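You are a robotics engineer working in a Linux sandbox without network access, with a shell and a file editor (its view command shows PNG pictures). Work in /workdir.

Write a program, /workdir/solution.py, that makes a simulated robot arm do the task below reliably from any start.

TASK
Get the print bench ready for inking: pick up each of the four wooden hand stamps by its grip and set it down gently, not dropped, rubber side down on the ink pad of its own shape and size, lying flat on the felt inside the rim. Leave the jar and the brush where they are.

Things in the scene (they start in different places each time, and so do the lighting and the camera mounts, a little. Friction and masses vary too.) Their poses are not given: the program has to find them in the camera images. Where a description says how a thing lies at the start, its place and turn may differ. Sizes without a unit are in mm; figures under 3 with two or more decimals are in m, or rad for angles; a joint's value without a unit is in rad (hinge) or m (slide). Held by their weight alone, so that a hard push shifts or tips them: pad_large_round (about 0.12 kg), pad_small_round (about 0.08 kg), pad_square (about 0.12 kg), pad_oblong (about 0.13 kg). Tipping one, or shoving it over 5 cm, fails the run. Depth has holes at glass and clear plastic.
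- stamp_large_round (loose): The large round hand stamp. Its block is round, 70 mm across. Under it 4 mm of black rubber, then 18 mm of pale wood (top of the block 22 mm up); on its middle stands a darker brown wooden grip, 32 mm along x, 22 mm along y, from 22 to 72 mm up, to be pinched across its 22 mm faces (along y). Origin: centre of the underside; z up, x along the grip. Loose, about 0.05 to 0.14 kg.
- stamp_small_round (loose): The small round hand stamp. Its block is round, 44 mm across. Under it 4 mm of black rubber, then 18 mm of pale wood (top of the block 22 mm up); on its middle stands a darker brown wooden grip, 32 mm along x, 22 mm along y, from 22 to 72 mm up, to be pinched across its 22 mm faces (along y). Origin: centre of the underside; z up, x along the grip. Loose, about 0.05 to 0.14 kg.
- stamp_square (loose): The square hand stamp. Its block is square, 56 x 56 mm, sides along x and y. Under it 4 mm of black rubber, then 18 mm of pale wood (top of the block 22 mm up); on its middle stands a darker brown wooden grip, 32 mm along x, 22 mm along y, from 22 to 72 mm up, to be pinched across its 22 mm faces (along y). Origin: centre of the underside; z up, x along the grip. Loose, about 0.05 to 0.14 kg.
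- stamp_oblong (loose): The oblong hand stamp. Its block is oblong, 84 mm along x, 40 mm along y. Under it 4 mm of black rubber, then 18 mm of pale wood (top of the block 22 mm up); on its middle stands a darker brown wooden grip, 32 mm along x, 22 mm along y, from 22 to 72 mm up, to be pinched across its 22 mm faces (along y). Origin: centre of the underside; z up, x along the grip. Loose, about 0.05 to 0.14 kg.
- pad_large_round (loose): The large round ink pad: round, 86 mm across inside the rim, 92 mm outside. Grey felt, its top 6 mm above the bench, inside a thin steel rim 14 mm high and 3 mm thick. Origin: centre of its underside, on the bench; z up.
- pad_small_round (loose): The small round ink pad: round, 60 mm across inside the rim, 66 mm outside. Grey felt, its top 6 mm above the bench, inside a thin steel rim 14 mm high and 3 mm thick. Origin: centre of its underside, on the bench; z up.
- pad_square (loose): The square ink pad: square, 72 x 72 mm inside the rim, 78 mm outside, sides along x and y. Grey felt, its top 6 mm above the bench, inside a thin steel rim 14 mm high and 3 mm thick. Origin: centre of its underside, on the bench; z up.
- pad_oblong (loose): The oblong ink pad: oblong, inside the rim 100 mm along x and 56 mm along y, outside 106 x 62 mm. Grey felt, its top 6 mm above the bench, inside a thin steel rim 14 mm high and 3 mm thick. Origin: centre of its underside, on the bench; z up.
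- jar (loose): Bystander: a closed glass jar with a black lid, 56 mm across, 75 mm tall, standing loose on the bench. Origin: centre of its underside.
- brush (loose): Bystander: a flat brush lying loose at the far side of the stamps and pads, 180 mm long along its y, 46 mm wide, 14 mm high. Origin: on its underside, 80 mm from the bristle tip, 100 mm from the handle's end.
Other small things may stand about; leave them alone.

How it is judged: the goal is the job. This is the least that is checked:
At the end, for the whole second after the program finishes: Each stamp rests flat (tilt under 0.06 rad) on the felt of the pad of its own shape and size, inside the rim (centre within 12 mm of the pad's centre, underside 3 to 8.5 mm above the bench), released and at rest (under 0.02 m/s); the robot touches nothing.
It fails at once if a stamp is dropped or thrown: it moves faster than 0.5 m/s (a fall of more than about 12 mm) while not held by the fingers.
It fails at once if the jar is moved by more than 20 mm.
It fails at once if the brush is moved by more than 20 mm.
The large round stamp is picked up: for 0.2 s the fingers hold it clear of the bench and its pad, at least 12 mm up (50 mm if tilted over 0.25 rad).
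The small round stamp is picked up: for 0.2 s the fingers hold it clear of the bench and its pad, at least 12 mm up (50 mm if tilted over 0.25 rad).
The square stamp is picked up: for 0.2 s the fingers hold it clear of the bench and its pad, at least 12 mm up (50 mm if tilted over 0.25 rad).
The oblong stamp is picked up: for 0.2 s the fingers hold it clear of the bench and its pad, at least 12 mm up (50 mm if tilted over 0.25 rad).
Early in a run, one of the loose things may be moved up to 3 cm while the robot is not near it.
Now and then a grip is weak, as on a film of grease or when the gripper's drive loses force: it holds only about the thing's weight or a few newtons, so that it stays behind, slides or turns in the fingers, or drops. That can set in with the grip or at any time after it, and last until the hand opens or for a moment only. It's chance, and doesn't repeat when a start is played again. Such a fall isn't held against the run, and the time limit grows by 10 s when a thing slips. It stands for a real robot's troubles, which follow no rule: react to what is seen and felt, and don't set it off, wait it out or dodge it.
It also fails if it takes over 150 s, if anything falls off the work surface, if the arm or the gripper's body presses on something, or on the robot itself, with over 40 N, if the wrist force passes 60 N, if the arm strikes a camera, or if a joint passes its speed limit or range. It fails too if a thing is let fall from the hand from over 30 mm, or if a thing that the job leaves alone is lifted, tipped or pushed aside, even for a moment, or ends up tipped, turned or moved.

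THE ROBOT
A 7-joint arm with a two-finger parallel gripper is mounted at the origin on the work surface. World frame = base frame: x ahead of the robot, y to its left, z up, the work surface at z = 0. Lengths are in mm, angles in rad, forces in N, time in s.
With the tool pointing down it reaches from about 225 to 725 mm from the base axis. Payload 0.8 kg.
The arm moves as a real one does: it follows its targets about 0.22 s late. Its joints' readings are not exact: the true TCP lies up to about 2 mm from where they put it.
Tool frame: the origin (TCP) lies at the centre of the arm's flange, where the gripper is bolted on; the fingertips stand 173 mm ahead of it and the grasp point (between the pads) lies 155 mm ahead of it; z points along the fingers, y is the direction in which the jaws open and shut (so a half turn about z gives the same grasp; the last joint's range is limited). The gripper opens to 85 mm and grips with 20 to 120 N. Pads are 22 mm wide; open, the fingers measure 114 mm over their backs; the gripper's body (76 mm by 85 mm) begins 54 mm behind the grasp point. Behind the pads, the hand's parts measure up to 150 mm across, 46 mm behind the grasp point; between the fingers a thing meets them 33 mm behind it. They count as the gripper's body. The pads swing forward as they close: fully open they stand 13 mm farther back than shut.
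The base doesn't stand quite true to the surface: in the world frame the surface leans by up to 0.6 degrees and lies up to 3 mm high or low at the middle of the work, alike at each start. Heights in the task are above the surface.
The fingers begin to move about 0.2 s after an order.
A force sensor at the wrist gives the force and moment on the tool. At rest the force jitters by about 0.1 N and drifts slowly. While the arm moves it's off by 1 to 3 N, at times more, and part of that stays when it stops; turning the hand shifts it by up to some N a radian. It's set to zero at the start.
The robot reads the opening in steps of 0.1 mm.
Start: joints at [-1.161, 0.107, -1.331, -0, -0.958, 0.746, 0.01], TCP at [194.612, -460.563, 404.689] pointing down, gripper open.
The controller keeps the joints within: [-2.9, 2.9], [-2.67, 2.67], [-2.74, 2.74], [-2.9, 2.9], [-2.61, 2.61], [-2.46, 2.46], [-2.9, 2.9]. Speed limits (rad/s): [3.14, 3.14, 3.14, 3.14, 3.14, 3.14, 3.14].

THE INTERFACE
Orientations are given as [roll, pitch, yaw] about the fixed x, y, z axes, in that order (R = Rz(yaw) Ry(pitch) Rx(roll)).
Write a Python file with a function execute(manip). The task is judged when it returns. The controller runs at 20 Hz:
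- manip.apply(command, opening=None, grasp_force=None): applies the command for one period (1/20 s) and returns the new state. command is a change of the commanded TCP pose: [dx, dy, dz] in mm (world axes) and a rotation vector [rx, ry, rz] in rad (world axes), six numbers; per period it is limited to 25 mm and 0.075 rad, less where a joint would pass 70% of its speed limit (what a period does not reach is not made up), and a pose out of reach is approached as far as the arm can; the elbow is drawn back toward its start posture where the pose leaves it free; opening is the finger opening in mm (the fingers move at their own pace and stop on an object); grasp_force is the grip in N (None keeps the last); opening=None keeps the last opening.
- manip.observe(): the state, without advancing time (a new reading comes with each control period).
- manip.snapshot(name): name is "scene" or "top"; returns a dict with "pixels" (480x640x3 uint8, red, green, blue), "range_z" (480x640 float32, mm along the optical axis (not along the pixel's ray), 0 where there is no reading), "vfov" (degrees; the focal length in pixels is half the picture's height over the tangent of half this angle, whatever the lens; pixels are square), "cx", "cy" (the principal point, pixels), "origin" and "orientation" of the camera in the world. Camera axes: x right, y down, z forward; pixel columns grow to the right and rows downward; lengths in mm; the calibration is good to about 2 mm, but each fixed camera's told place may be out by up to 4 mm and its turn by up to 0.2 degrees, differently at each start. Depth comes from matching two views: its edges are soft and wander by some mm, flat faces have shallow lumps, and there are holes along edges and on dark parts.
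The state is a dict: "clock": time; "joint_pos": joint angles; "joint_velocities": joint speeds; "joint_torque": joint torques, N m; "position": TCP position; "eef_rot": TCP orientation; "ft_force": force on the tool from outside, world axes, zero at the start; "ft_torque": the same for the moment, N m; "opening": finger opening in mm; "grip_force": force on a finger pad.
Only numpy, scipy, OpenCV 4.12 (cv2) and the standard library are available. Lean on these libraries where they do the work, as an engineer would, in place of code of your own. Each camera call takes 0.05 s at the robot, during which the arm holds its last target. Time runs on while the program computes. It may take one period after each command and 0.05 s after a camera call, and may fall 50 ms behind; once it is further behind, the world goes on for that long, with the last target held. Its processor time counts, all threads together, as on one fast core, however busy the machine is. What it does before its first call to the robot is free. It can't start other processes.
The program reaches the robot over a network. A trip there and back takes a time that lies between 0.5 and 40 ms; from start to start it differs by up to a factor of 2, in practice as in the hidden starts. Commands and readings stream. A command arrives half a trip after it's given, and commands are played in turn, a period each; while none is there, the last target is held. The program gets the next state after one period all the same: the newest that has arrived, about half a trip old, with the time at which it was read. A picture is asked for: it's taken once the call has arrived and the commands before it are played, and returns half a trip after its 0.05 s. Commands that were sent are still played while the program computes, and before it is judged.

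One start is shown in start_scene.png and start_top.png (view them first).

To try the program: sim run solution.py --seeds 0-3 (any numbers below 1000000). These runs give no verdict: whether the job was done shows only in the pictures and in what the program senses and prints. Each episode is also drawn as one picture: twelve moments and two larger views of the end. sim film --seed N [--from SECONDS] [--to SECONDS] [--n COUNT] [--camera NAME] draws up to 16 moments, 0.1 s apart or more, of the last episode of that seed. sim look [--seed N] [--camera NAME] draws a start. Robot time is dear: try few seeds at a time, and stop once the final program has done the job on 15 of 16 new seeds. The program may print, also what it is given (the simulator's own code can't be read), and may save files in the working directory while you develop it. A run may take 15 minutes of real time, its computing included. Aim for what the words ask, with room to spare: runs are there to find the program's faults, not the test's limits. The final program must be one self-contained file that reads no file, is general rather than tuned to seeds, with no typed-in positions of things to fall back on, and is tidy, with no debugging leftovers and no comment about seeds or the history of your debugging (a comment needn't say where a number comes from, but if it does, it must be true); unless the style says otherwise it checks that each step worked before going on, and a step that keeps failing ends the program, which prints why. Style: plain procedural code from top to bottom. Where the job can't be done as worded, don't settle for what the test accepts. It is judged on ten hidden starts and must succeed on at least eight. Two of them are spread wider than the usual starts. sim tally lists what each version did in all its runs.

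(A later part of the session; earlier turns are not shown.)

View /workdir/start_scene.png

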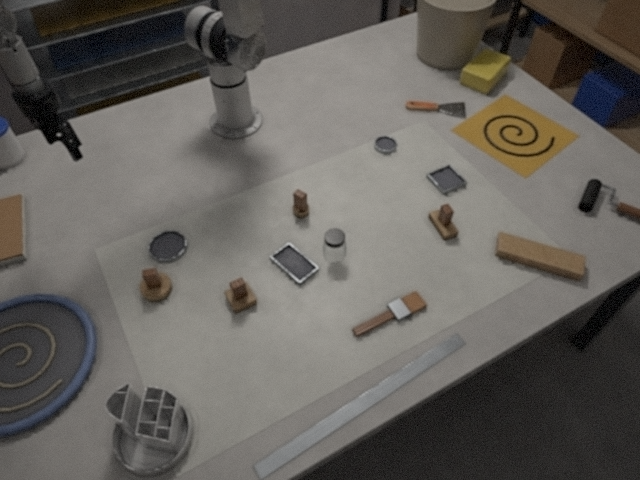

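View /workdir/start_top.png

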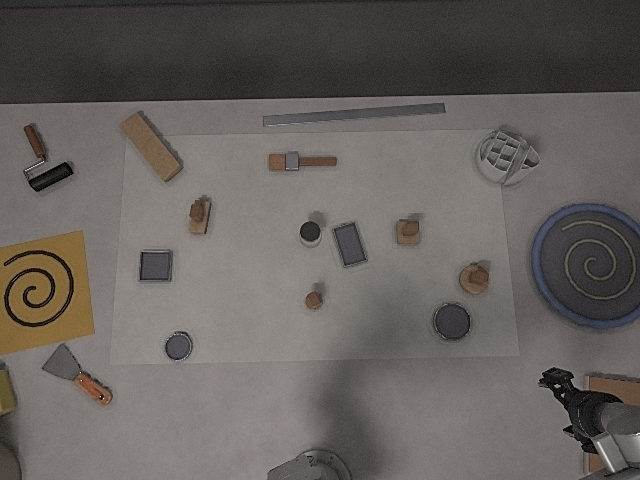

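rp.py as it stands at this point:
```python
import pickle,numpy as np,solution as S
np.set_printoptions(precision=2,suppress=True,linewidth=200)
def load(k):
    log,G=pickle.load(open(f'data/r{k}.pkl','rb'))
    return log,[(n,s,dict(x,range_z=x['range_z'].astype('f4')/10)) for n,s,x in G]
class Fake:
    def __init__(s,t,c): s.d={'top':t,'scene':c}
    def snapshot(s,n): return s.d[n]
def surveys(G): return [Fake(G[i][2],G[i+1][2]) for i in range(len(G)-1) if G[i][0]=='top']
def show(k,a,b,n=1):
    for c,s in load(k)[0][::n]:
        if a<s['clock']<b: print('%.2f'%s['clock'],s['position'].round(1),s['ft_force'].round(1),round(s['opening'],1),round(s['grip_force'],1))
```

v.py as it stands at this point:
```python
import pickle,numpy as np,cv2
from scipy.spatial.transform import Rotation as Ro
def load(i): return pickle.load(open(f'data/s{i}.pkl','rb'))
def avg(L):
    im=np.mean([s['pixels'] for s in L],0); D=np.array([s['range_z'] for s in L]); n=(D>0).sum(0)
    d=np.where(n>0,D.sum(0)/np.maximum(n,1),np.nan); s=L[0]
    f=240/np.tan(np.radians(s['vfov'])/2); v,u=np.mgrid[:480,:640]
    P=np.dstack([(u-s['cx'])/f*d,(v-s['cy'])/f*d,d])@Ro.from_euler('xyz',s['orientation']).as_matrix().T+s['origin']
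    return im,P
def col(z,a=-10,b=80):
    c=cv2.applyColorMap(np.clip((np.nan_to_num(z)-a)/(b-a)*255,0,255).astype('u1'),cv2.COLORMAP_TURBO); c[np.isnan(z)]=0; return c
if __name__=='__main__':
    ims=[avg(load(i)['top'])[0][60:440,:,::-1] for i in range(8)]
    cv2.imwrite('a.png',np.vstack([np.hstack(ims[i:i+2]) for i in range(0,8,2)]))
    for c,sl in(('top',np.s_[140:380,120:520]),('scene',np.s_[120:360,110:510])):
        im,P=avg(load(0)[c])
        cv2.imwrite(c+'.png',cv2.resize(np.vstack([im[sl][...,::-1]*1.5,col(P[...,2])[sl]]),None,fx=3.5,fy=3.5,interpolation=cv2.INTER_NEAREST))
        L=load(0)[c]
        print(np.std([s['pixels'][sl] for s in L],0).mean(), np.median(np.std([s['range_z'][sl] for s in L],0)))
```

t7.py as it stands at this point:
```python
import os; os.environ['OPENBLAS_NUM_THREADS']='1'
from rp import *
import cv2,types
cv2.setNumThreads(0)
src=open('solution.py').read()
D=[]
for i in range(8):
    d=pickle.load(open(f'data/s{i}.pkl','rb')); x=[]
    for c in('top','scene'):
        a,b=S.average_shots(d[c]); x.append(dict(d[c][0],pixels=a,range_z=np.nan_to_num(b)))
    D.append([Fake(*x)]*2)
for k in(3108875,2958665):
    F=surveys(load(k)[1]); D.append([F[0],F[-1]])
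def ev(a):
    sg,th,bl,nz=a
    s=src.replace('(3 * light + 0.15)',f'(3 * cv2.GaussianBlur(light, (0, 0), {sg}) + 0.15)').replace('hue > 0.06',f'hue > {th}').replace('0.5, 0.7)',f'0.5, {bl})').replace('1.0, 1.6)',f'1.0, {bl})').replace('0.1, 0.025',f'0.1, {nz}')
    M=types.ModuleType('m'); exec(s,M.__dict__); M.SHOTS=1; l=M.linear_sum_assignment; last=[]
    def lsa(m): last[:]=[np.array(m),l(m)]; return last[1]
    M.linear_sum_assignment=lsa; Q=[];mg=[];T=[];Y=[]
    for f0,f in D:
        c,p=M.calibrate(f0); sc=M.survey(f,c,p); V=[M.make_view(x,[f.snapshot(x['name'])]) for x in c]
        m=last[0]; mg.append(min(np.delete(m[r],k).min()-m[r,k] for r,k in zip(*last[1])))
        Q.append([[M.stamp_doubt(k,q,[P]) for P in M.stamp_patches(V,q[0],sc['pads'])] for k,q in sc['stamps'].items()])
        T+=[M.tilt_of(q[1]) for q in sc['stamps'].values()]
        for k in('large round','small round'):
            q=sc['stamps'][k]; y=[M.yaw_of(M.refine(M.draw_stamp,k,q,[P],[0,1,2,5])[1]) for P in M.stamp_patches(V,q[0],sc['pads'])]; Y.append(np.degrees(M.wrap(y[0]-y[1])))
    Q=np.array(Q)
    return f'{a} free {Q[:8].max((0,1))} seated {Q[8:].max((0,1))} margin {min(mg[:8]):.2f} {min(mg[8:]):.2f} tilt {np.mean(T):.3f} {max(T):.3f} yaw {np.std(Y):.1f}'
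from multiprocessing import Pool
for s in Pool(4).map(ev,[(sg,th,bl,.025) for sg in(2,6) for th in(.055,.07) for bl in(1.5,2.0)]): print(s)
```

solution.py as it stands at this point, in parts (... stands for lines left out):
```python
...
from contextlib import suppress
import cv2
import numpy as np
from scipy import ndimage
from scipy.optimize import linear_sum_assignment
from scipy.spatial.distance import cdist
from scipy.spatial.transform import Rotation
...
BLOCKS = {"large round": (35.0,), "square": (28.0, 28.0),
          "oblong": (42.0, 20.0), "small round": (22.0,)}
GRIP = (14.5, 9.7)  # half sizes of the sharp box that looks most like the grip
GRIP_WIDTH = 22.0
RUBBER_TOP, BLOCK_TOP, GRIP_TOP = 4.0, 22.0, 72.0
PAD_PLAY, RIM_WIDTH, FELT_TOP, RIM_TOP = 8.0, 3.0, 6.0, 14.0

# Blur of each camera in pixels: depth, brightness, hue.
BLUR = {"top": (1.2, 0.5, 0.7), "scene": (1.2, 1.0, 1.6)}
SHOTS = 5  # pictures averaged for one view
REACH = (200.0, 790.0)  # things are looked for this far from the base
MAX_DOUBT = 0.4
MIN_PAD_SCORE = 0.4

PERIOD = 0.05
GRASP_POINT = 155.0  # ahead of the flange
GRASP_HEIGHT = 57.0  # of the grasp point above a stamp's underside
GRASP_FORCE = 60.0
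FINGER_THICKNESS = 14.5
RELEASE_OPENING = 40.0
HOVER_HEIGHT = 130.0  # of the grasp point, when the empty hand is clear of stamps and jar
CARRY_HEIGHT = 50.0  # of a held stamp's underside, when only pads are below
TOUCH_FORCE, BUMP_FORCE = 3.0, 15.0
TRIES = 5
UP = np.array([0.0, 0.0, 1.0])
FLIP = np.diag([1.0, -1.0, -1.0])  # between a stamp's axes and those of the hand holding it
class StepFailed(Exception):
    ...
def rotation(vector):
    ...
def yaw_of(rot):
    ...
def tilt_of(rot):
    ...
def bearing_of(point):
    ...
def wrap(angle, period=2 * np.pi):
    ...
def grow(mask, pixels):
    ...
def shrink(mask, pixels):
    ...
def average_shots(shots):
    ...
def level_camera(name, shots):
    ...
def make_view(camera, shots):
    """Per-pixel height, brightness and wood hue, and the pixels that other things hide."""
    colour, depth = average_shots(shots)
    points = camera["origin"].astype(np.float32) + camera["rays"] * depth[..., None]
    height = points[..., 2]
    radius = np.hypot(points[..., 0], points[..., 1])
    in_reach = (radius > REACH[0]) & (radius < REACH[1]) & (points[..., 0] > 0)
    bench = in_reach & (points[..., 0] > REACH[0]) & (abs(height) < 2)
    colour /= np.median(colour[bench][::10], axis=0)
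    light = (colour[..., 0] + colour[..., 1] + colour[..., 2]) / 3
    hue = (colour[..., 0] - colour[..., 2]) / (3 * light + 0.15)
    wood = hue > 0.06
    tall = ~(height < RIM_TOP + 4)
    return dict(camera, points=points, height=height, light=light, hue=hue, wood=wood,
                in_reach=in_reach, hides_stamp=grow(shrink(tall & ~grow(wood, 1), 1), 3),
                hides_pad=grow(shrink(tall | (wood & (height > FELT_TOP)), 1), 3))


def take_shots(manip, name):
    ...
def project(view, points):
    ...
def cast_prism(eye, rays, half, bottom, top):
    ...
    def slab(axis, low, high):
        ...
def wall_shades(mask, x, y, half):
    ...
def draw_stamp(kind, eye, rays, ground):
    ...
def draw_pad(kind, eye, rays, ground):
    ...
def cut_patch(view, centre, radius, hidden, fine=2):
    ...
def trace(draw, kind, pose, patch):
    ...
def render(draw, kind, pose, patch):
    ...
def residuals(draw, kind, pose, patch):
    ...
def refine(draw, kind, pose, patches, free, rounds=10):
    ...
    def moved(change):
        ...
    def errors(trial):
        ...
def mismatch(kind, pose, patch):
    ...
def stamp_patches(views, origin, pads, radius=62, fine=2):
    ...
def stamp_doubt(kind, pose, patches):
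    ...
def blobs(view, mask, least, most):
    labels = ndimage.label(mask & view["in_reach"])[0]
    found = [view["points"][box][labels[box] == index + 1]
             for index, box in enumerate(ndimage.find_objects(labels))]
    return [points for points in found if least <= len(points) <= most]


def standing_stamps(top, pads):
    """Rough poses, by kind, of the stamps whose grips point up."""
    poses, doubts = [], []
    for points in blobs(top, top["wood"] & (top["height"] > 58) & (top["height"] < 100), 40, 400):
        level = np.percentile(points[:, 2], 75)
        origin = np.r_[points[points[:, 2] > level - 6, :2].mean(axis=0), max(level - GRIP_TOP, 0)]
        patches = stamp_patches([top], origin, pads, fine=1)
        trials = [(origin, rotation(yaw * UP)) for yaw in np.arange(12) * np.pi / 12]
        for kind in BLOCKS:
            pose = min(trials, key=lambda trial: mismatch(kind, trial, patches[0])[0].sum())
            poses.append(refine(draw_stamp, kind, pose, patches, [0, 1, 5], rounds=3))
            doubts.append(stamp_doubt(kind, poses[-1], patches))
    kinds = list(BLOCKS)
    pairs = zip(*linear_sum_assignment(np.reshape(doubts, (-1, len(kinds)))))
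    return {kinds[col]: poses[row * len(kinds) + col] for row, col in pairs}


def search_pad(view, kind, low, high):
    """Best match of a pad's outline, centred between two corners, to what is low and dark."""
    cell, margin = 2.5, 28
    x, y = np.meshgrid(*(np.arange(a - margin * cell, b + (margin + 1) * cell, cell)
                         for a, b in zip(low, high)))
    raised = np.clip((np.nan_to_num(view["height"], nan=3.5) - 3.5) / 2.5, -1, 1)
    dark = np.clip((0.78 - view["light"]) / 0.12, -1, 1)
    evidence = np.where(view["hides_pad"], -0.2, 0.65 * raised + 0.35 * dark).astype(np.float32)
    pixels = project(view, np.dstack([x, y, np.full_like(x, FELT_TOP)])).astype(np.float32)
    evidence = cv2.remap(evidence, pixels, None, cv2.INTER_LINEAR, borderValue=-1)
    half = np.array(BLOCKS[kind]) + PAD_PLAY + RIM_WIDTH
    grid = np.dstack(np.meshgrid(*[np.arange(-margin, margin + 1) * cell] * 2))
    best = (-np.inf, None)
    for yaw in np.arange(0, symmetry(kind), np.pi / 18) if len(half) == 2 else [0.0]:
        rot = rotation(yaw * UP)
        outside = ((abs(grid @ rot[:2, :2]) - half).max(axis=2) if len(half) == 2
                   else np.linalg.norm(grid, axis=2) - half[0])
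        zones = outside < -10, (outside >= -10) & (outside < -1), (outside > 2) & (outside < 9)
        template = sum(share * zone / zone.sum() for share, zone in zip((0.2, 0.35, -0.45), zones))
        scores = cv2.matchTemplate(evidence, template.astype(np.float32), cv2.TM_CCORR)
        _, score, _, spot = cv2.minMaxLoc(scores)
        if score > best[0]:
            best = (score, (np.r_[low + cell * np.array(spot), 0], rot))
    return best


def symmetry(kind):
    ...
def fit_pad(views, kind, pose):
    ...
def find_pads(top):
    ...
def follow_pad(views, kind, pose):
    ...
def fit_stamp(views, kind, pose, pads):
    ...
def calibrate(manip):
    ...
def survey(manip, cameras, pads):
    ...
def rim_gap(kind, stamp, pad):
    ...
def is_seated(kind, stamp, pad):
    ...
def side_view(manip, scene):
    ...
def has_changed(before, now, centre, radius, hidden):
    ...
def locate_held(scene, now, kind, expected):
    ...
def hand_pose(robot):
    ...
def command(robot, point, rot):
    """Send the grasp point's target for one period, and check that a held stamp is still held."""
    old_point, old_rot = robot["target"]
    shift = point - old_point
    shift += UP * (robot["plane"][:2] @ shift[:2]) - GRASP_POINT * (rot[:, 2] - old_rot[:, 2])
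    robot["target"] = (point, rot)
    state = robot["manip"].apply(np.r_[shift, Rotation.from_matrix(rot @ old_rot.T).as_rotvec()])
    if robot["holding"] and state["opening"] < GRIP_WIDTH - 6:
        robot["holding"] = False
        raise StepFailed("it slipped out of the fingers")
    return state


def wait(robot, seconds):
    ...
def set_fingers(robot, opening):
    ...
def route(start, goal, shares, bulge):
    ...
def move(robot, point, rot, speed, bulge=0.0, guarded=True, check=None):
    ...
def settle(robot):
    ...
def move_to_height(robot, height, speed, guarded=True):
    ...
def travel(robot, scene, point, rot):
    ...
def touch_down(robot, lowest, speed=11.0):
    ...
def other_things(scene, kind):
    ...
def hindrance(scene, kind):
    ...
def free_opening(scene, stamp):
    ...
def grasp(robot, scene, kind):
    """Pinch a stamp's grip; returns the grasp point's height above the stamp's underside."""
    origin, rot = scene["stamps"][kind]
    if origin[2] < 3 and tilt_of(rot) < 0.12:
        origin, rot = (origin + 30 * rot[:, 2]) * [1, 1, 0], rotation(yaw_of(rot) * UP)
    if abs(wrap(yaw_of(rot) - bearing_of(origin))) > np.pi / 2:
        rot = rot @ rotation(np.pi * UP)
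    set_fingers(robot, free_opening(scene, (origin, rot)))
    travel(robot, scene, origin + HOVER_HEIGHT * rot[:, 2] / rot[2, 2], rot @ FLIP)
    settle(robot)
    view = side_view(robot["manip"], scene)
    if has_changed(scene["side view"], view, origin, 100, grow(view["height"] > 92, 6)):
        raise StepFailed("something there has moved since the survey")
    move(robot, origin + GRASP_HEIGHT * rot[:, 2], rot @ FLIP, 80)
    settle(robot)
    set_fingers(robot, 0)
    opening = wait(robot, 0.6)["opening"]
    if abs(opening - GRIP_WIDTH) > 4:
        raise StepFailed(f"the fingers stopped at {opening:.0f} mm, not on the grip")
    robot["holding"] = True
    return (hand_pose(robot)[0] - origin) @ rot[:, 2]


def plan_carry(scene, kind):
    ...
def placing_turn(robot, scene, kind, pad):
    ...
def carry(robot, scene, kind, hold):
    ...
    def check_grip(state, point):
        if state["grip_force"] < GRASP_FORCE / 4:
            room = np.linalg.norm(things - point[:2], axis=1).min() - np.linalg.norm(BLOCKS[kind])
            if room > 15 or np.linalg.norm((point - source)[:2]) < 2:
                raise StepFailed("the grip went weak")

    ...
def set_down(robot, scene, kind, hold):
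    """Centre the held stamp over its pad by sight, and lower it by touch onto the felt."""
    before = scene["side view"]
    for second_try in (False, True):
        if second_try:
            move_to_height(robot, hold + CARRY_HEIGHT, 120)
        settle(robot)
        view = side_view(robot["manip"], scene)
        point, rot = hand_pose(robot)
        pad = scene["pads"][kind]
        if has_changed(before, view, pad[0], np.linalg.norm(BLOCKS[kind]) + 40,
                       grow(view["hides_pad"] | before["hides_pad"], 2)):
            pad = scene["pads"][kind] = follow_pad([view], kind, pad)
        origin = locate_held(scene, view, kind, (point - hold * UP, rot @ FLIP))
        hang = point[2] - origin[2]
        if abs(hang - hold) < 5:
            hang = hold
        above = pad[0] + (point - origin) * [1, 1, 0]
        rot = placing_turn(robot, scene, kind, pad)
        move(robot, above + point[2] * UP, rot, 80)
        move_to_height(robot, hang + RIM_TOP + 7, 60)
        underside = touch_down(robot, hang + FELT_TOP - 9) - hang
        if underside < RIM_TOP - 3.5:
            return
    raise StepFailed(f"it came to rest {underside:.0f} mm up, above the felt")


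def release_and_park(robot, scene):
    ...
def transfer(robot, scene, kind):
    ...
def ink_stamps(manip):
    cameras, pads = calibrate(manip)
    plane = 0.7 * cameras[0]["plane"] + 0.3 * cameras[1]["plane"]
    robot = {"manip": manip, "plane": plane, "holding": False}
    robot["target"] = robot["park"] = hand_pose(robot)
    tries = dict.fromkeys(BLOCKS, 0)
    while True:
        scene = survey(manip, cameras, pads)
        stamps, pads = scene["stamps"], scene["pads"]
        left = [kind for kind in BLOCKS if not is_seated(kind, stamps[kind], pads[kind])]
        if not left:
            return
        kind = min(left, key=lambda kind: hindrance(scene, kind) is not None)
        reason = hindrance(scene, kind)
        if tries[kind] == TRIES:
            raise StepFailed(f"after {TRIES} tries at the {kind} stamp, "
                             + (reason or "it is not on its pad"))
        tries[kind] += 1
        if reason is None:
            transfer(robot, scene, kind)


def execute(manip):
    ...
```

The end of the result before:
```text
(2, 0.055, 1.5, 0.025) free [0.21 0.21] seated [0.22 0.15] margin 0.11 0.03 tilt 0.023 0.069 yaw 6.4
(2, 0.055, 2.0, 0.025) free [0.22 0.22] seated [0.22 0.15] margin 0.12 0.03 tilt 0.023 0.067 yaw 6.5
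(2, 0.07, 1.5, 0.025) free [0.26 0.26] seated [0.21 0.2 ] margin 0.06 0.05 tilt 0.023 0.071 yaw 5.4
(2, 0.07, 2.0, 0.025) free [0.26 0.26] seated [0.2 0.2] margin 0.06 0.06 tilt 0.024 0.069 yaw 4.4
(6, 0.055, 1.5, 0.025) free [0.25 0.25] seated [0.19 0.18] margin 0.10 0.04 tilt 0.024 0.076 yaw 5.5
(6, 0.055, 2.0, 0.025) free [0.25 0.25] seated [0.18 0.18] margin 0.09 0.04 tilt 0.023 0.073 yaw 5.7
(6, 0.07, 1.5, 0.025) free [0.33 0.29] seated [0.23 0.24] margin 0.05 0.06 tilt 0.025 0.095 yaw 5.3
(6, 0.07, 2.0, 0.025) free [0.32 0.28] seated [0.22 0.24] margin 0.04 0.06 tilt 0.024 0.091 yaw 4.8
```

```bash
cd /workdir; cat > ed.py <<'E'
class Ed:
    def __init__(e,f): e.f=f; e.s=open(f).read()
    def between(e,a,b,new):
        i=e.s.index(a); j=e.s.index(b,i); e.s=e.s[:i]+new+e.s[j:]
    def rep(e,a,b):
        assert a in e.s,a; e.s=e.s.replace(a,b)
    def save(e): open(e.f,'w').write(e.s)
E
python3 - <<'E'
from ed import Ed
e=Ed('solution.py')
e.rep('(3 * light + 0.15)','(3 * cv2.GaussianBlur(light, (0, 0), 4) + 0.15)'); e.rep('hue > 0.06','hue > 0.052'); e.rep('0.5, 0.7)','0.5, 1.8)'); e.rep('1.0, 1.6)','1.0, 1.8)')
e.between('def standing_stamps','def search_pad','''def stamp_guesses(top, grip):
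    """Poses to try under a grip's top: upright, and leaning from the wood below it."""
    level = np.percentile(grip[:, 2], 75)
    head = np.r_[grip[grip[:, 2] > level - 6, :2].mean(axis=0), max(level, GRIP_TOP)]
    block = top["points"][top["wood"] & (abs(top["height"] - head[2] + GRIP_TOP - BLOCK_TOP) < 9)]
    block = block[np.linalg.norm(block[:, :2] - head[:2], axis=1) < 58, :2]
    leans = [np.eye(3)]
    if len(block) > 30:
        lean = np.r_[head[:2] - cv2.minEnclosingCircle(block)[0], 0] / (GRIP_TOP - BLOCK_TOP)
        if np.linalg.norm(lean) > 0.1:
            leans.append(Rotation.align_vectors(UP + lean, UP)[0].as_matrix())
    return [(head - GRIP_TOP * lean[:, 2], lean @ rotation(yaw * UP))
            for lean in leans for yaw in np.arange(12) * np.pi / 12]


def standing_stamps(top, pads):
    """Rough poses, by kind, of the stamps whose grips point up."""
    kinds, poses, costs = list(BLOCKS), [], []
    for grip in blobs(top, top["wood"] & (top["height"] > 58) & (top["height"] < 100), 35, 400):
        trials = stamp_guesses(top, grip)
        patches = stamp_patches([top], trials[0][0], pads, fine=1)
        fits, doubts, losses = [], [], []
        for kind in kinds:
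            pose = min(trials, key=lambda trial: mismatch(kind, trial, patches[0])[0].sum())
            pose = refine(draw_stamp, kind, pose, patches, [0, 1, 5], rounds=3)
            fits.append(pose)
            doubts.append(stamp_doubt(kind, pose, patches))
            losses.append(np.log1p((residuals(draw_stamp, kind, pose, patches[0]) / 2) ** 2).sum())
        poses.append(fits)
        costs.append(np.array(doubts) + 0.5 * np.array(losses) / max(min(losses), 1))
    pairs = zip(*linear_sum_assignment(np.reshape(costs, (-1, len(kinds)))))
    return {kinds[col]: poses[row][col] for row, col in pairs}


''')
e.rep('''        raise StepFailed("it slipped out of the fingers")
''','''        raise StepFailed("it slipped out of the fingers")
    robot["was weak"] |= robot["holding"] and state["grip_force"] < WEAK_FORCE
''')
e.rep('GRASP_FORCE = 60.0','GRASP_FORCE, WEAK_FORCE = 60.0, 15.0'); e.rep('GRASP_FORCE / 4','WEAK_FORCE')
e.rep('    robot["holding"] = True\n','    robot["holding"], robot["was weak"] = True, False\n')
e.rep('"holding": False}','"holding": False, "was weak": False}')
e.rep('if abs(hang - hold) < 5:','if abs(hang - hold) < 5 and not robot["was weak"]:')
e.rep('MAX_DOUBT = 0.4','MAX_DOUBT = 0.45')
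e.rep('''    radius = np.hypot(points[..., 0], points[..., 1])
    in_reach = (radius > REACH[0]) & (radius < REACH[1]) & (points[..., 0] > 0)''','''    radius = np.hypot(points[..., 0], points[..., 1])
    in_reach = (radius > REACH[0]) & (radius < REACH[1]) & (points[..., 0] > 0)''')
e.rep('''        trials = stamp_guesses(top, grip)
''','''        if np.percentile(grip[:, 2], 75) < GRIP_TOP - 6:
            continue
        trials = stamp_guesses(top, grip)
''')
e.save()
e=Ed('t7.py'); e.between('for s in Pool','print(s)','for s in [ev((4,.05,1.8,.025))]: '); e.save()
E
python3 t7.py
cat > inj.py <<'E'


_cmd,_carry=command,carry; _J={'done':set(),'k':None}
def carry(r,s,k,h):
    _J.update(k=k,pad=s['pads'][k][0]); return _carry(r,s,k,h)
def command(r,p,rot):
    k=_J['k']
    if r['holding'] and k not in _J['done'] and np.linalg.norm((p-_J['pad'])[:2])<DROP_AT+min(BLOCKS[k]):
        _J['done'].add(k); _J['n']=0; m=r['manip']; ap=m.apply
        def apply(c,opening=None,grasp_force=None):
            _J['n']+=1
            if _J['n']==6: m.apply=ap; return ap(c,0)
            return ap(c,23)
        m.apply=apply
    return _cmd(r,p,rot)
DROP_AT=105
E
cat solution.py wrap.py inj.py > devinj.py; sim run devinj.py --seeds 2-3
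```

```text
(4, 0.05, 1.8, 0.025) free [0.21 0.23] seated [0.2  0.16] margin 0.18 0.23 tilt 0.022 0.070 yaw 6.7
seed 2: ran (70.16 s, 6.11 s of it while the program computed)
  peaks (forces smoothed over 0.04 s; joint_speed as a share of its limit): {'wrist_N': 6.73, 'joint_speed': 0.29}
  printed:
    3.1 la: gap -406.6 z -0.4 t 0.02 pm 6.0 | sq: gap -376.3 z -0.3 t 0.02 pm 4.5 | ob: gap -638.9 z -1.8 t 0.05 pm 3.9 | sm: gap -399.4 z -2.3 t 0.06 pm 4.0
          large round t 8.7 op 54>21.6 F 57, plan -160 78, seen [ 0.8  1.9 -0. ], touch 6.5 end 18.4
    22.8 la: gap 7.8 z 6.4 t 0.02 pm 0.7 | sq: gap -350.1 z 0.3 t 0.02 pm 0.1 | ob: gap -639.4 z -2.0 t 0.05 pm 0.0 | sm: gap -401.0 z -2.2 t 0.04 pm 0.0
    The square stamp: it slipped out of the fingers.
          square t 27.4 op 54>21.3 F 60, plan -120 50 end 31.6
    36.8 la: gap 7.7 z 6.1 t 0.01 pm 0.4 | square NONE | ob: gap -639.2 z -1.6 t 0.04 pm 0.1 | sm: gap -399.6 z -2.0 t 0.06 pm 0.0
    The oblong stamp: it slipped out of the fingers.
          oblong t 43.4 op 54>21.3 F 60, plan -60 50 end 48.1
    52.0 la: gap 7.7 z 6.2 t 0.01 pm 0.1 | square NONE | oblong NONE | sm: gap -399.5 z -1.9 t 0.06 pm 0.1
    The small round stamp: the grip went weak.
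          small round t 57.7 op 54>21.3 F 59, plan -40 50 end 61.4
    65.3 la: gap 7.6 z 6.2 t 0.01 pm 0.0 | square NONE | oblong NONE | small round NONE
    66.1 la: gap 7.6 z 6.2 t 0.01 pm 0.1 | square NONE | oblong NONE | small round NONE
    66.9 la: gap 7.6 z 6.2 t 0.01 pm 0.0 | square NONE | oblong NONE | small round NONE
    67.9 la: gap 7.5 z 6.1 t 0.01 pm 0.1 | square NONE | oblong NONE | small round NONE
    68.7 la: gap 7.4 z 6.2 t 0.01 pm 0.0 | square NONE | oblong NONE | small round NONE
    Stopped: after 5 tries at the square stamp, it is not seen standing.
    log 3055442
seed 3: ran (62.43 s, 7.31 s of it while the program computed)
  peaks (forces smoothed over 0.04 s; joint_speed as a share of its limit): {'wrist_N': 2.59, 'joint_speed': 0.44}
  printed:
    3.0 la: gap -661.6 z -0.9 t 0.04 pm 2.0 | sq: gap -217.9 z -0.9 t 0.03 pm 2.1 | ob: gap -136.8 z 0.8 t 0.02 pm 1.1 | sm: gap -252.9 z 0.2 t 0.06 pm 2.1
    The large round stamp: the grip went weak.
          large round t 9.4 op 54>21.4 F 59, plan -120 50 end 14.9
    19.1 large round NONE | sq: gap -217.9 z -0.8 t 0.03 pm 0.1 | ob: gap -136.7 z 0.7 t 0.03 pm 0.1 | sm: gap -253.2 z -0.4 t 0.04 pm 0.0
    The square stamp: it slipped out of the fingers.
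          square t 25.5 op 54>21.2 F 60, plan -120 79 end 28.5
    32.8 large round NONE | square NONE | ob: gap -135.3 z 0.8 t 0.02 pm 0.5 | sm: gap -253.3 z -0.0 t 0.05 pm 0.1
    The oblong stamp: it slipped out of the fingers.
          oblong t 37.3 op 54>21.3 F 59, plan 20 75 end 39.5
    43.4 large round NONE | square NONE | oblong NONE | sm: gap -253.2 z 0.1 t 0.04 pm 0.0
    The small round stamp: the grip went weak.
          small round t 49.1 op 54>21.3 F 59, plan 40 50 end 51.8
    57.0 large round NONE | square NONE | oblong NONE | small round NONE
    58.0 large round NONE | square NONE | oblong NONE | small round NONE
    59.0 large round NONE | square NONE | oblong NONE | small round NONE
    59.9 large round NONE | square NONE | oblong NONE | small round NONE
    60.9 large round NONE | square NONE | oblong NONE | small round NONE
    Stopped: after 5 tries at the large round stamp, it is not seen standing.
    log 3188073
seed 2 drawn, picture: /workdir/pics/film_17_2.png
seed 3 drawn, picture: /workdir/pics/film_17_3.png
2 run
```

View /workdir/pics/film_17_3.png

```bash
cd /workdir; cp data/r3188073.pkl data/r3.pkl; cp data/r3055442.pkl data/r2.pkl; python3 -c "
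from rp import *
import cv2
from v import col
show(3,14.2,15.7); print(); show(3,28,29)
R=[]
for k in(2,3):
    F=surveys(load(k)[1]); f=F[-1]; v=S.make_view(S.level_camera('top',[f.d['top']]),[f.d['top']]); b=np.s_[150:390,140:520]
    R.append(np.hstack([np.clip(f.d['top']['pixels'][b][...,::-1]*1.6,0,255).astype('u1'),col(v['height'][b])]))
cv2.imwrite('a.png',cv2.resize(np.vstack(R),None,fx=2.3,fy=2.3))
"; sim film --seed 3 --from 14.4 --to 15.9 --n 16
```

View /workdir/a.png

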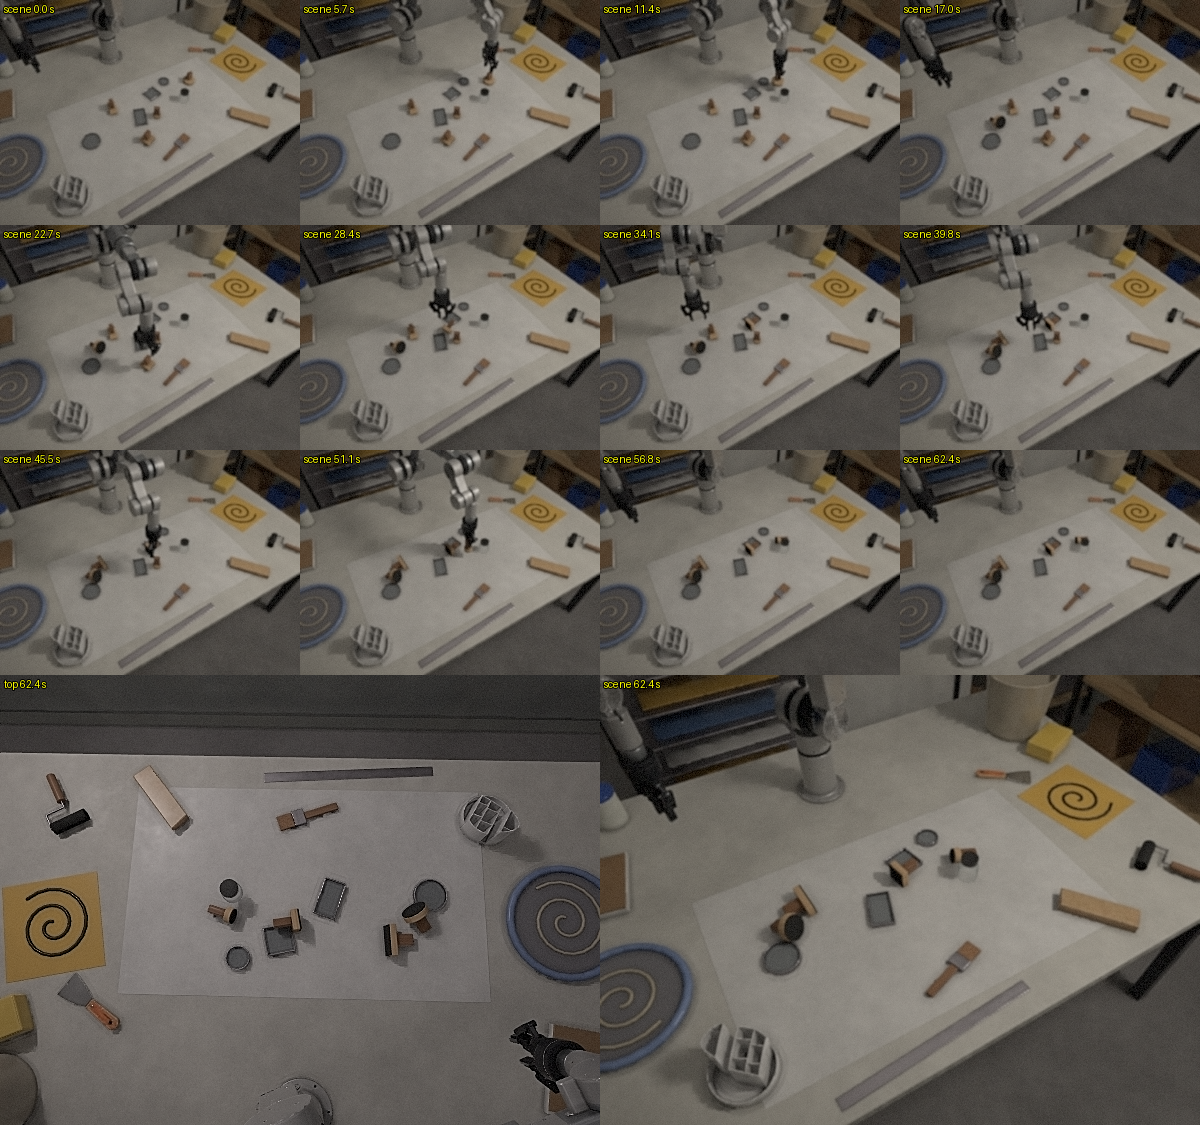

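```text
14.24 [ 537.4 -155.   263.5] [-0.5 -0.2 -1.9] 21.4 58.9
14.29 [ 539.6 -163.   263.5] [ 0.4  0.6 -1.2] 21.4 58.9
14.34 [ 541.8 -171.2  263.5] [ 0.2  0.  -1.6] 21.4 58.9
14.39 [ 543.9 -179.4  263.5] [-0.4  0.  -0.6] 21.4 58.9
14.44 [ 546.  -187.8  263.4] [-0.2  0.5 -1.4] 21.4 58.9
14.49 [ 548.  -196.3  263.3] [ 0.4  0.5 -1.2] 21.4 58.9
14.54 [ 550.  -204.9  263.3] [-0.2  0.1 -1.1] 21.4 58.9
14.59 [ 551.9 -213.6  263.2] [-0.  -0.3 -0.3] 22.9 0.0
14.64 [ 553.8 -222.5  263.4] [-0.2 -0.4 -0.2] 23.0 0.0
14.69 [ 555.6 -231.3  263.5] [-0.  -0.7 -0.5] 23.0 0.0
14.74 [ 556.6 -238.7  263.3] [-0.4 -0.3  0.1] 23.0 0.0
14.79 [ 557.  -243.5  263. ] [-0.3 -0.8 -0.4] 23.0 0.0
14.84 [ 557.6 -246.2  263. ] [-0.7 -0.9 -0.6] 17.0 0.0
14.89 [ 558.2 -247.7  263.3] [-0.3  0.  -0.2] 9.6 0.0
14.94 [ 558.6 -248.9  263.7] [-0.3 -0.  -0.3] 2.1 0.0
14.99 [ 558.8 -249.7  264.1] [-0.1 -0.2 -0.3] 0.0 0.0
15.04 [ 559.  -250.2  264.4] [-0.4 -0.4 -0. ] 0.0 0.0
15.09 [ 559.1 -250.4  264.5] [-0.  -0.1 -0.4] 0.0 0.0
15.14 [ 559.1 -250.6  264.5] [-0.1  0.1 -0.2] 5.9 0.0
15.19 [ 559.1 -250.9  264.5] [ 0.2 -0.  -0.1] 13.3 0.0
15.24 [ 559.1 -251.   264.5] [-0.4 -0.   0.1] 20.8 0.0
15.29 [ 559.1 -251.2  264.5] [-0.1 -0.1  0.2] 28.3 0.0
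15.34 [ 559.1 -251.3  264.5] [-0.1 -0.1  0.2] 35.8 0.0
15.39 [ 559.1 -251.4  264.5] [-0.   0.1 -0.1] 39.8 0.0
15.44 [ 559.1 -251.5  264.5] [-0.3 -0.4 -0.3] 39.9 0.0
15.49 [ 559.1 -251.6  264.4] [-0.3 -0.2 -0.5] 39.9 0.0
15.54 [ 559.1 -251.6  264.4] [ 0.1 -0.2 -0.3] 39.9 0.0
15.59 [ 559.1 -251.7  264.4] [-0.2 -0.3 -0.3] 39.9 0.0
15.64 [ 559.2 -251.7  264.7] [ 0.3  0.2 -0.3] 39.9 0.0
15.69 [ 559.2 -251.8  265.6] [ 0.5 -0.1 -0.8] 39.9 0.0

28.01 [558.9 -45.  296.7] [ 0.1  0.1 -1.9] 21.2 59.9
28.06 [551.1 -41.9 296.7] [ 0.4  0.2 -1.1] 21.2 59.9
28.11 [543.6 -38.9 296.8] [ 0.5 -0.4 -1.3] 21.2 59.9
28.16 [536.2 -36.  296.9] [ 1.  -0.4 -1.8] 21.2 59.9
28.21 [529.  -33.1 297. ] [ 0.1 -0.2 -0.8] 22.9 0.0
28.26 [522.1 -30.3 297.3] [-0.1 -0.2 -0.8] 23.0 0.0
28.31 [515.4 -27.6 297.5] [-0.1  0.6 -0.3] 23.0 0.0
28.36 [508.8 -25.  297.5] [-0.4  0.3  0.6] 23.0 0.0
28.41 [502.4 -22.4 297.4] [ 0.3  0.1 -0.1] 23.0 0.0
28.46 [496.2 -19.9 297.4] [ 0.1  0.7 -0.5] 17.0 0.0
28.51 [490.3 -17.5 297.5] [ 0.5  1.3 -0.2] 9.6 0.0
28.56 [484.6 -15.1 297.5] [ 0.1  0.2 -0.6] 2.1 0.0
28.61 [479.3 -12.8 297.5] [-0.3 -0.1 -0.7] 0.0 0.0
28.66 [475.3 -11.  297.5] [-0.7 -0.1 -0.3] 0.0 0.0
28.71 [472.6  -9.8 296.9] [-0.2  0.5  0.1] 0.0 0.0
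28.76 [470.5  -9.  295.7] [0.1 0.3 0.2] 5.9 0.0
28.81 [469.   -8.5 294.5] [-0.4 -0.  -0.2] 13.3 0.0
28.86 [468.1  -8.1 293.6] [-0.1 -0.1 -0.3] 20.8 0.0
28.91 [467.5  -7.9 293. ] [ 0.1  0.1 -0.4] 28.3 0.0
28.96 [467.2  -7.7 292.5] [ 0.2 -0.  -0.2] 35.8 0.0
picture: /workdir/pics/part_0_3.png
```

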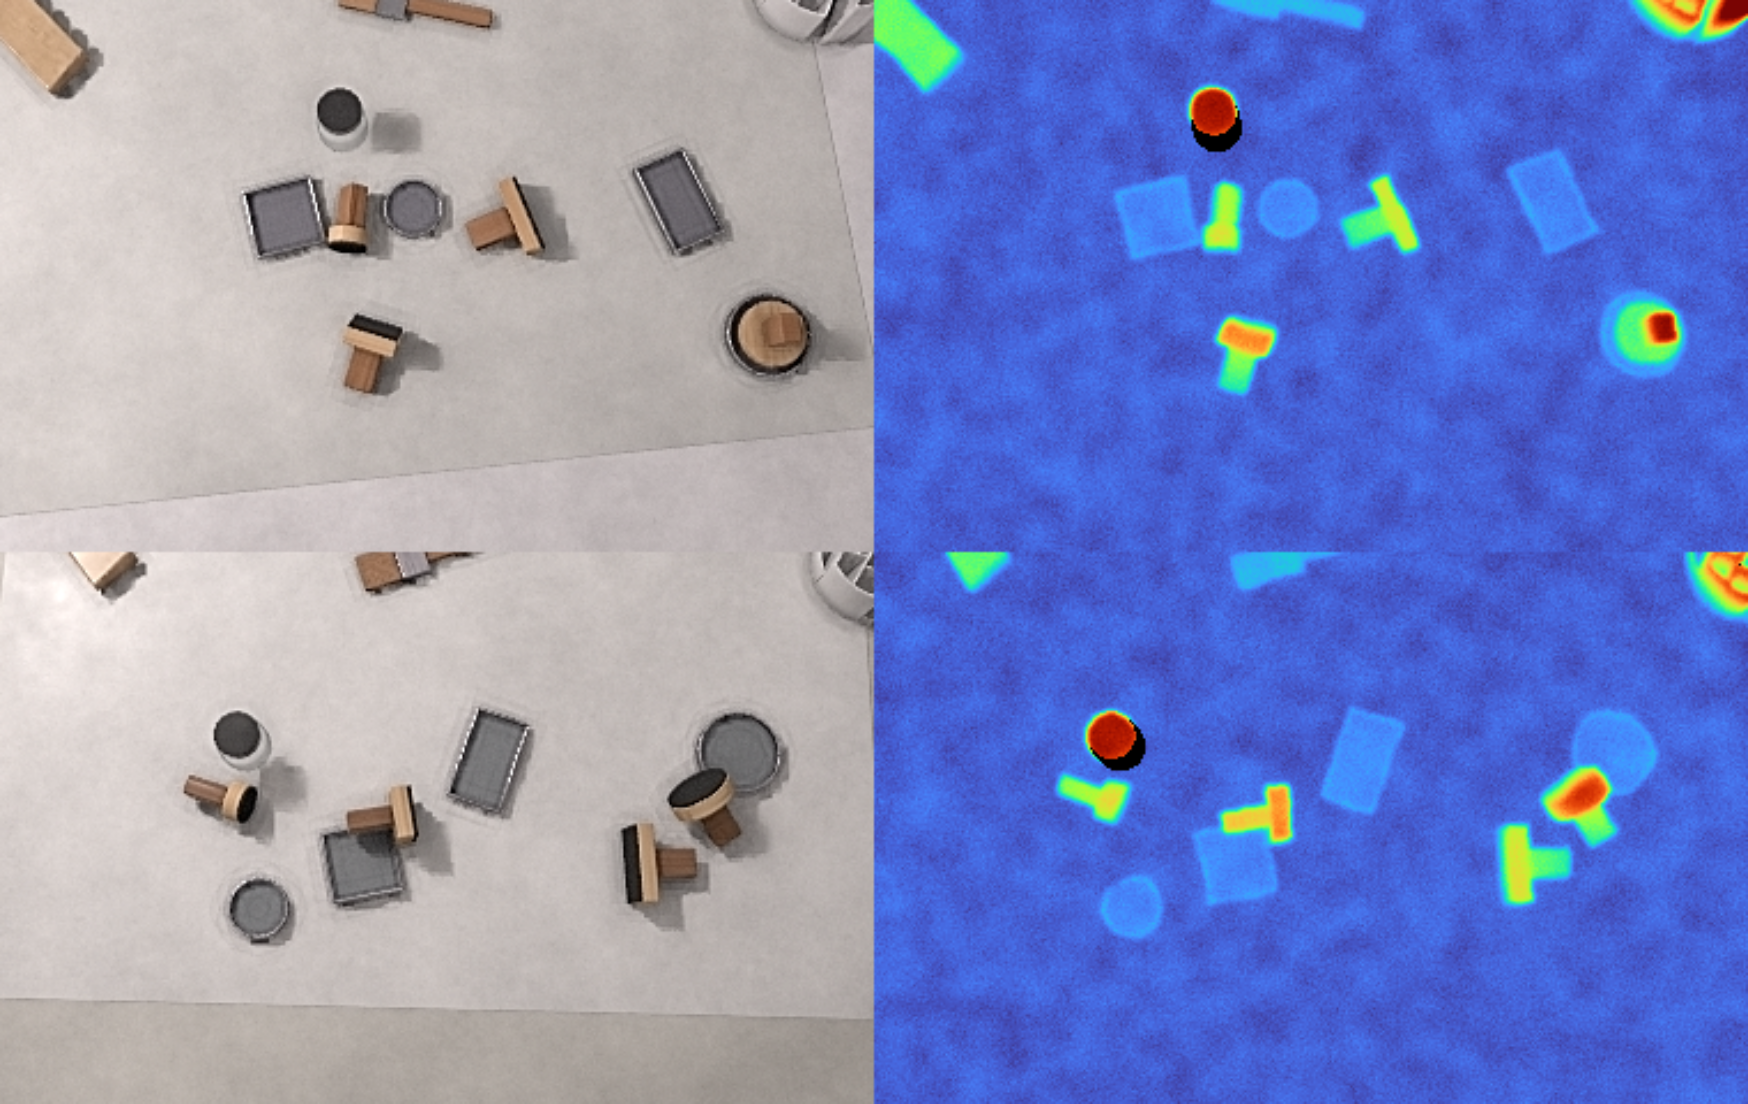

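```bash
cd /workdir; python3 -c "
import cv2,numpy as np
a=cv2.imread('pics/part_0_3.png');print(a.shape);h,w=a.shape[0]//4,a.shape[1]//4
T=[cv2.resize(a[r*h:(r+1)*h,c*w:(c+1)*w][int(.33*h):int(.72*h),int(.2*w):int(.5*w)],(330,330),interpolation=cv2.INTER_CUBIC) for r in range(3) for c in range(4)]
cv2.imwrite('a.png',cv2.convertScaleAbs(np.vstack([np.hstack(T[i:i+4]) for i in(0,4,8)]),alpha=1.6))
from rp import *
show(2958665,26.8,28.2); show(2958665,10.95,11.35)
log=load(3108875)[0]
for c,s in log[::150]: print(s['joint_pos'],s['position'],s['eef_rot'])
"
```

View /workdir/a.png

```text
(900, 1200, 3)
26.81 [ 503.1 -157.6  293.2] [ 0.2  0.1 -0.1] 21.3 59.2
26.86 [ 503.1 -157.6  297. ] [ 0.2  0.3 -0.1] 21.3 59.2
26.91 [ 503.  -157.6  299.8] [0.2 0.1 0.1] 21.3 59.2
26.96 [ 502.9 -157.6  301.6] [ 0.1  0.4 -0.2] 21.3 59.2
27.01 [ 502.8 -157.5  302.6] [ 0.2  0.5 -0.4] 21.3 59.2
27.06 [ 502.7 -157.5  303.3] [ 0.2  0.7 -0.5] 21.3 59.2
27.11 [ 502.6 -157.5  303.7] [ 0.2 -0.  -0.6] 21.3 59.2
27.16 [ 502.6 -157.5  304.1] [ 0.5  0.3 -0.9] 21.3 59.2
27.21 [ 502.6 -157.5  304.4] [ 0.3 -0.  -0.9] 21.3 59.2
27.26 [ 502.7 -157.5  304.6] [ 0.1 -0.  -0.9] 21.3 59.2
27.31 [ 502.7 -157.5  304.7] [ 0.3  0.  -0.9] 21.3 59.2
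27.36 [ 502.8 -157.4  304.9] [ 0.2 -0.2 -0.8] 21.3 59.2
27.41 [ 503.1 -156.8  305.1] [ 0.  -0.  -0.7] 21.3 59.2
27.46 [ 503.8 -155.2  305.6] [-0.3 -0.3 -1.2] 21.3 59.2
27.51 [ 505.  -152.7  306.2] [ 0.2 -0.4  0. ] 21.3 59.2
27.56 [ 506.7 -149.3  306.5] [ 0.7 -0.5 -0.4] 21.3 59.1
27.61 [ 508.6 -144.8  306.4] [ 0.4  0.2 -0. ] 21.6 31.7
27.66 [ 511.1 -139.3  306. ] [ 0.  -0.7 -1.1] 22.0 7.0
27.71 [ 514.1 -133.   305.7] [ 0.2  0.  -0.2] 22.0 4.8
27.76 [ 517.  -126.3  305.5] [ 0.2  0.1 -0.8] 21.0 63.6
27.81 [ 519.4 -120.4  305.4] [-0.1  1.  -0.4] 21.0 63.6
27.86 [ 520.9 -116.8  305.3] [ 0.5  1.1 -0.7] 21.0 63.6
27.91 [ 521.8 -114.7  305.2] [ 0.2  0.4 -0.8] 21.0 63.6
27.96 [ 522.5 -113.3  305.2] [ 0.4  0.5 -0.2] 21.0 63.6
28.01 [ 522.9 -112.3  305.2] [ 0.5  0.4 -0.5] 21.0 63.6
28.06 [ 523.1 -111.8  305.2] [ 0.4  0.4 -0.5] 21.0 63.6
28.11 [ 523.3 -111.6  305. ] [ 0.4  0.1 -0.3] 21.0 63.6
28.16 [ 523.5 -111.4  304.7] [ 0.4  0.3 -0.6] 21.0 63.6
10.96 [ 505.3 -301.7  319.6] [0.3 0.5 0.4] 21.3 58.4
11.01 [ 505.2 -292.5  319.7] [-0.2 -0.3 -1.2] 21.3 59.3
11.06 [ 504.8 -283.2  319.8] [-1.  -0.  -0.4] 21.7 32.0
11.11 [ 504.  -273.9  319.9] [-0.  -0.1 -0.4] 21.8 10.7
11.16 [ 503.  -264.6  320.1] [ 0.4 -0.1 -1.5] 21.8 8.8
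11.21 [ 501.6 -255.3  320.2] [ 0.2  0.1 -0.5] 21.2 63.0
11.26 [ 499.9 -246.   320.2] [ 0.9  0.5 -0.6] 21.2 63.0
11.31 [ 497.9 -236.7  320.3] [-0.1  1.2 -0.7] 21.2 63.1
[-1.16  0.11 -1.34  0.   -0.96  0.75  0.01] [ 193.76 -457.87  398.98] [-3.14  0.01 -1.17]
[-0.39  0.83 -0.76  0.   -0.63  0.93 -0.07] [ 651.55 -274.04  269.08] [-3.14 -0.   -0.32]
[-0.85  0.11 -1.42  0.   -0.94  0.69  0.07] [ 324.21 -376.29  364.46] [ 3.14  0.01 -0.92]
[ 0.58  0.8  -0.9  -0.   -0.63  0.81 -0.21] [578.35 373.97 216.4 ] [-3.14  0.    0.79]
[ 0.22  0.53 -1.24  0.   -0.74  0.64 -1.74] [591.6  125.9  229.33] [-3.14 -0.    1.96]
[ 0.43  0.36 -1.32 -0.   -0.81  0.65 -0.68] [517.01 233.49 288.84] [ 3.14 -0.01  1.12]
[ 0.54  0.06 -1.79  0.   -0.87  0.42  0.64] [382.38 224.67 224.82] [-3.14  0.   -0.1 ]
[-0.62  0.31 -1.53 -0.   -0.79  0.51  1.25] [ 425.48 -311.1   218.98] [-3.14 -0.   -1.87]
[ 0.04  0.58 -1.18 -0.   -0.72  0.66  0.63] [621.03  22.14 226.71] [ 3.14  0.   -0.58]
```

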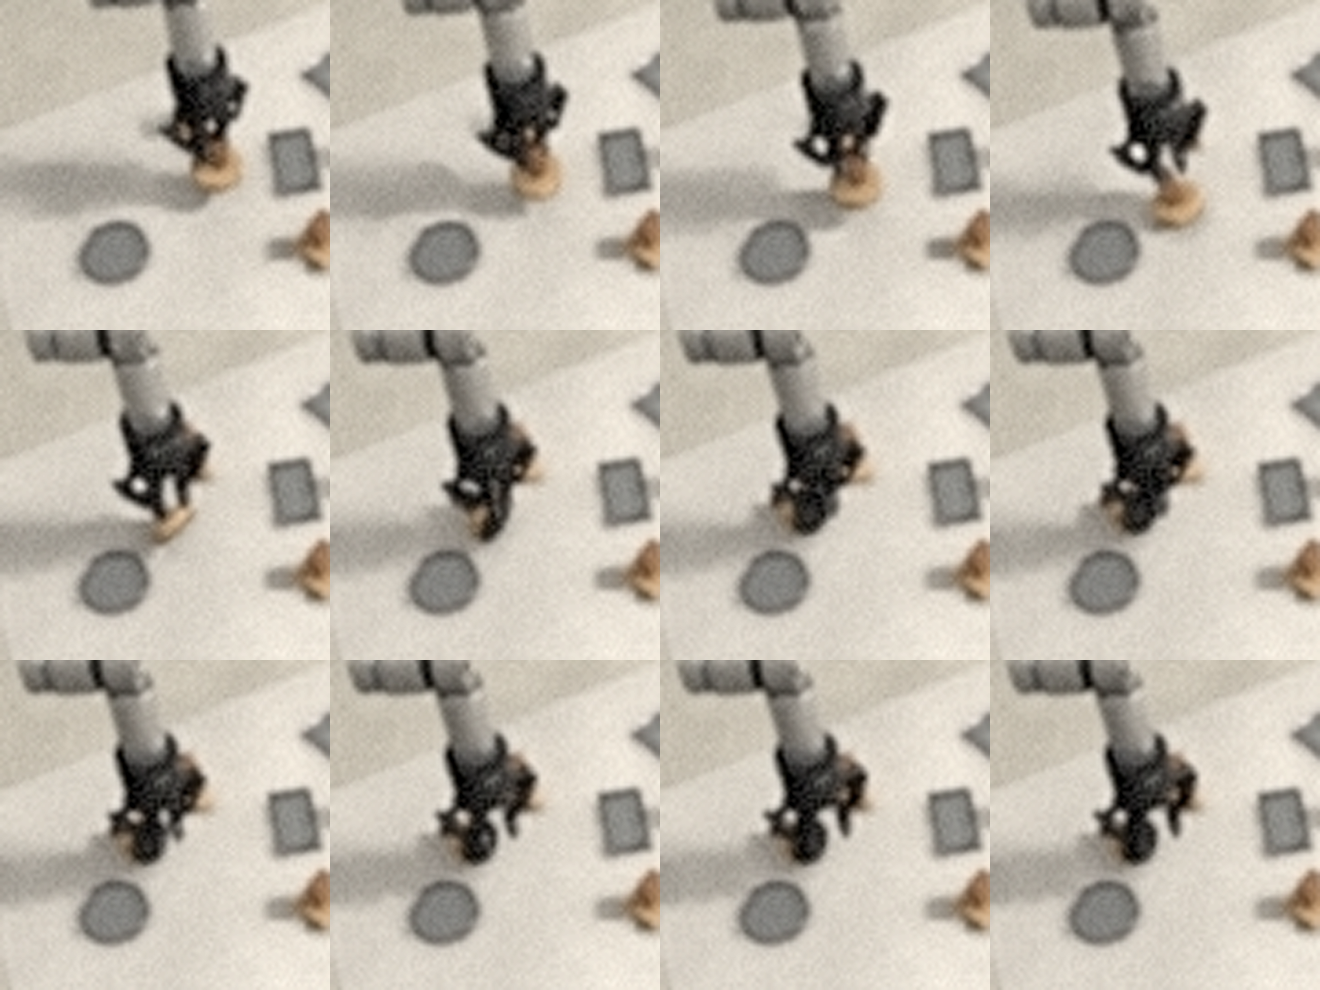

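```bash
cd /workdir; cat > tilt.py <<'E'


def execute(manip):
    import pickle
    np.set_printoptions(precision=2,suppress=True,linewidth=200)
    r={"manip":manip,"plane":np.zeros(3),"holding":False,"was weak":False}; r['target']=hand_pose(r); L=[]
    base=rotation(np.pi*UP*0)@FLIP
    for x,v in((550,[0,-1.15,0]),(400,[0,-1.15,0]),(300,[0,-.85,0]),(450,[0,.85,0]),(550,[0,.85,0]),(650,[0,.85,0]),(500,[.85,0,0]),(680,[.85,0,0])):
        R=rotation(np.array(v,float))@base; p=np.array([x,0,130.])
        move(r,p,R,250,guarded=False); s=wait(r,.5); r['target']=hand_pose(r); L.append(s)
        print(round(s['clock'],1),x,v,r['target'][0]-p,round(Rotation.from_matrix(R@r['target'][1].T).magnitude(),3),s['joint_pos'])
    pickle.dump(L,open('data/tilt.pkl','wb'))
E
cat solution.py tilt.py > devtilt.py; sim run devtilt.py --seeds 0
python3 - <<'E'
from rp import *
L=[s for k in(2,3,3108875,2958665) for c,s in load(k)[0][::20]]+pickle.load(open('data/tilt.pkl','rb'))[:6]*20
q=np.array([s['joint_pos'] for s in L]);p=np.array([s['position'] for s in L])
a=np.cumsum(q[:,[1,2,4,5]]*[1,-1,-1,1],1); w=p[:,2]+1j*(p[:,0]*np.cos(q[:,0])+p[:,1]*np.sin(q[:,0]))
A=np.c_[np.ones(len(a)),np.exp(1j*a)]; x=np.linalg.lstsq(A,w,rcond=None)[0]; print(x,abs(A@x-w).max())
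for k,kind in((3108875,'small round'),(2,'square')):
    G=load(k)[1];F=surveys(G);c,p=S.calibrate(F[0]);sc=S.survey(F[0],c,p)
    for n,s,x in G[3:8]:
        if n=='scene':
            v=S.make_view(c[1],[x]); print(k,s['clock'],S.has_changed(sc['side view'],v,sc['stamps'][kind][0],100,S.grow(v['height']>92,6)))
E
```

```text
seed 0: stopped at 6.45 s: the arm or the gripper's body pressed on something with over 40 N (6.45 s)
  peaks (forces smoothed over 0.04 s; joint_speed as a share of its limit): {'wrist_N': 4.14, 'joint_speed': 0.67}
  printed:
    3.6 550 [0, -1.15, 0] [ -1.69 -45.96  11.77] 0.097 [-0.08 -0.5  -2.67 -0.05  0.19  0.09  0.05]
    5.3 400 [0, -1.15, 0] [22.67 -6.23  4.67] 0.01 [-0.02 -0.96 -2.74  0.04 -1.23 -1.02 -0.04]
seed 0 drawn, picture: /workdir/pics/film_18_0.png
1 run
Traceback (most recent call last):
  File "<stdin>", line 2, in <module>
FileNotFoundError: [Errno 2] No such file or directory: 'data/tilt.pkl'
```

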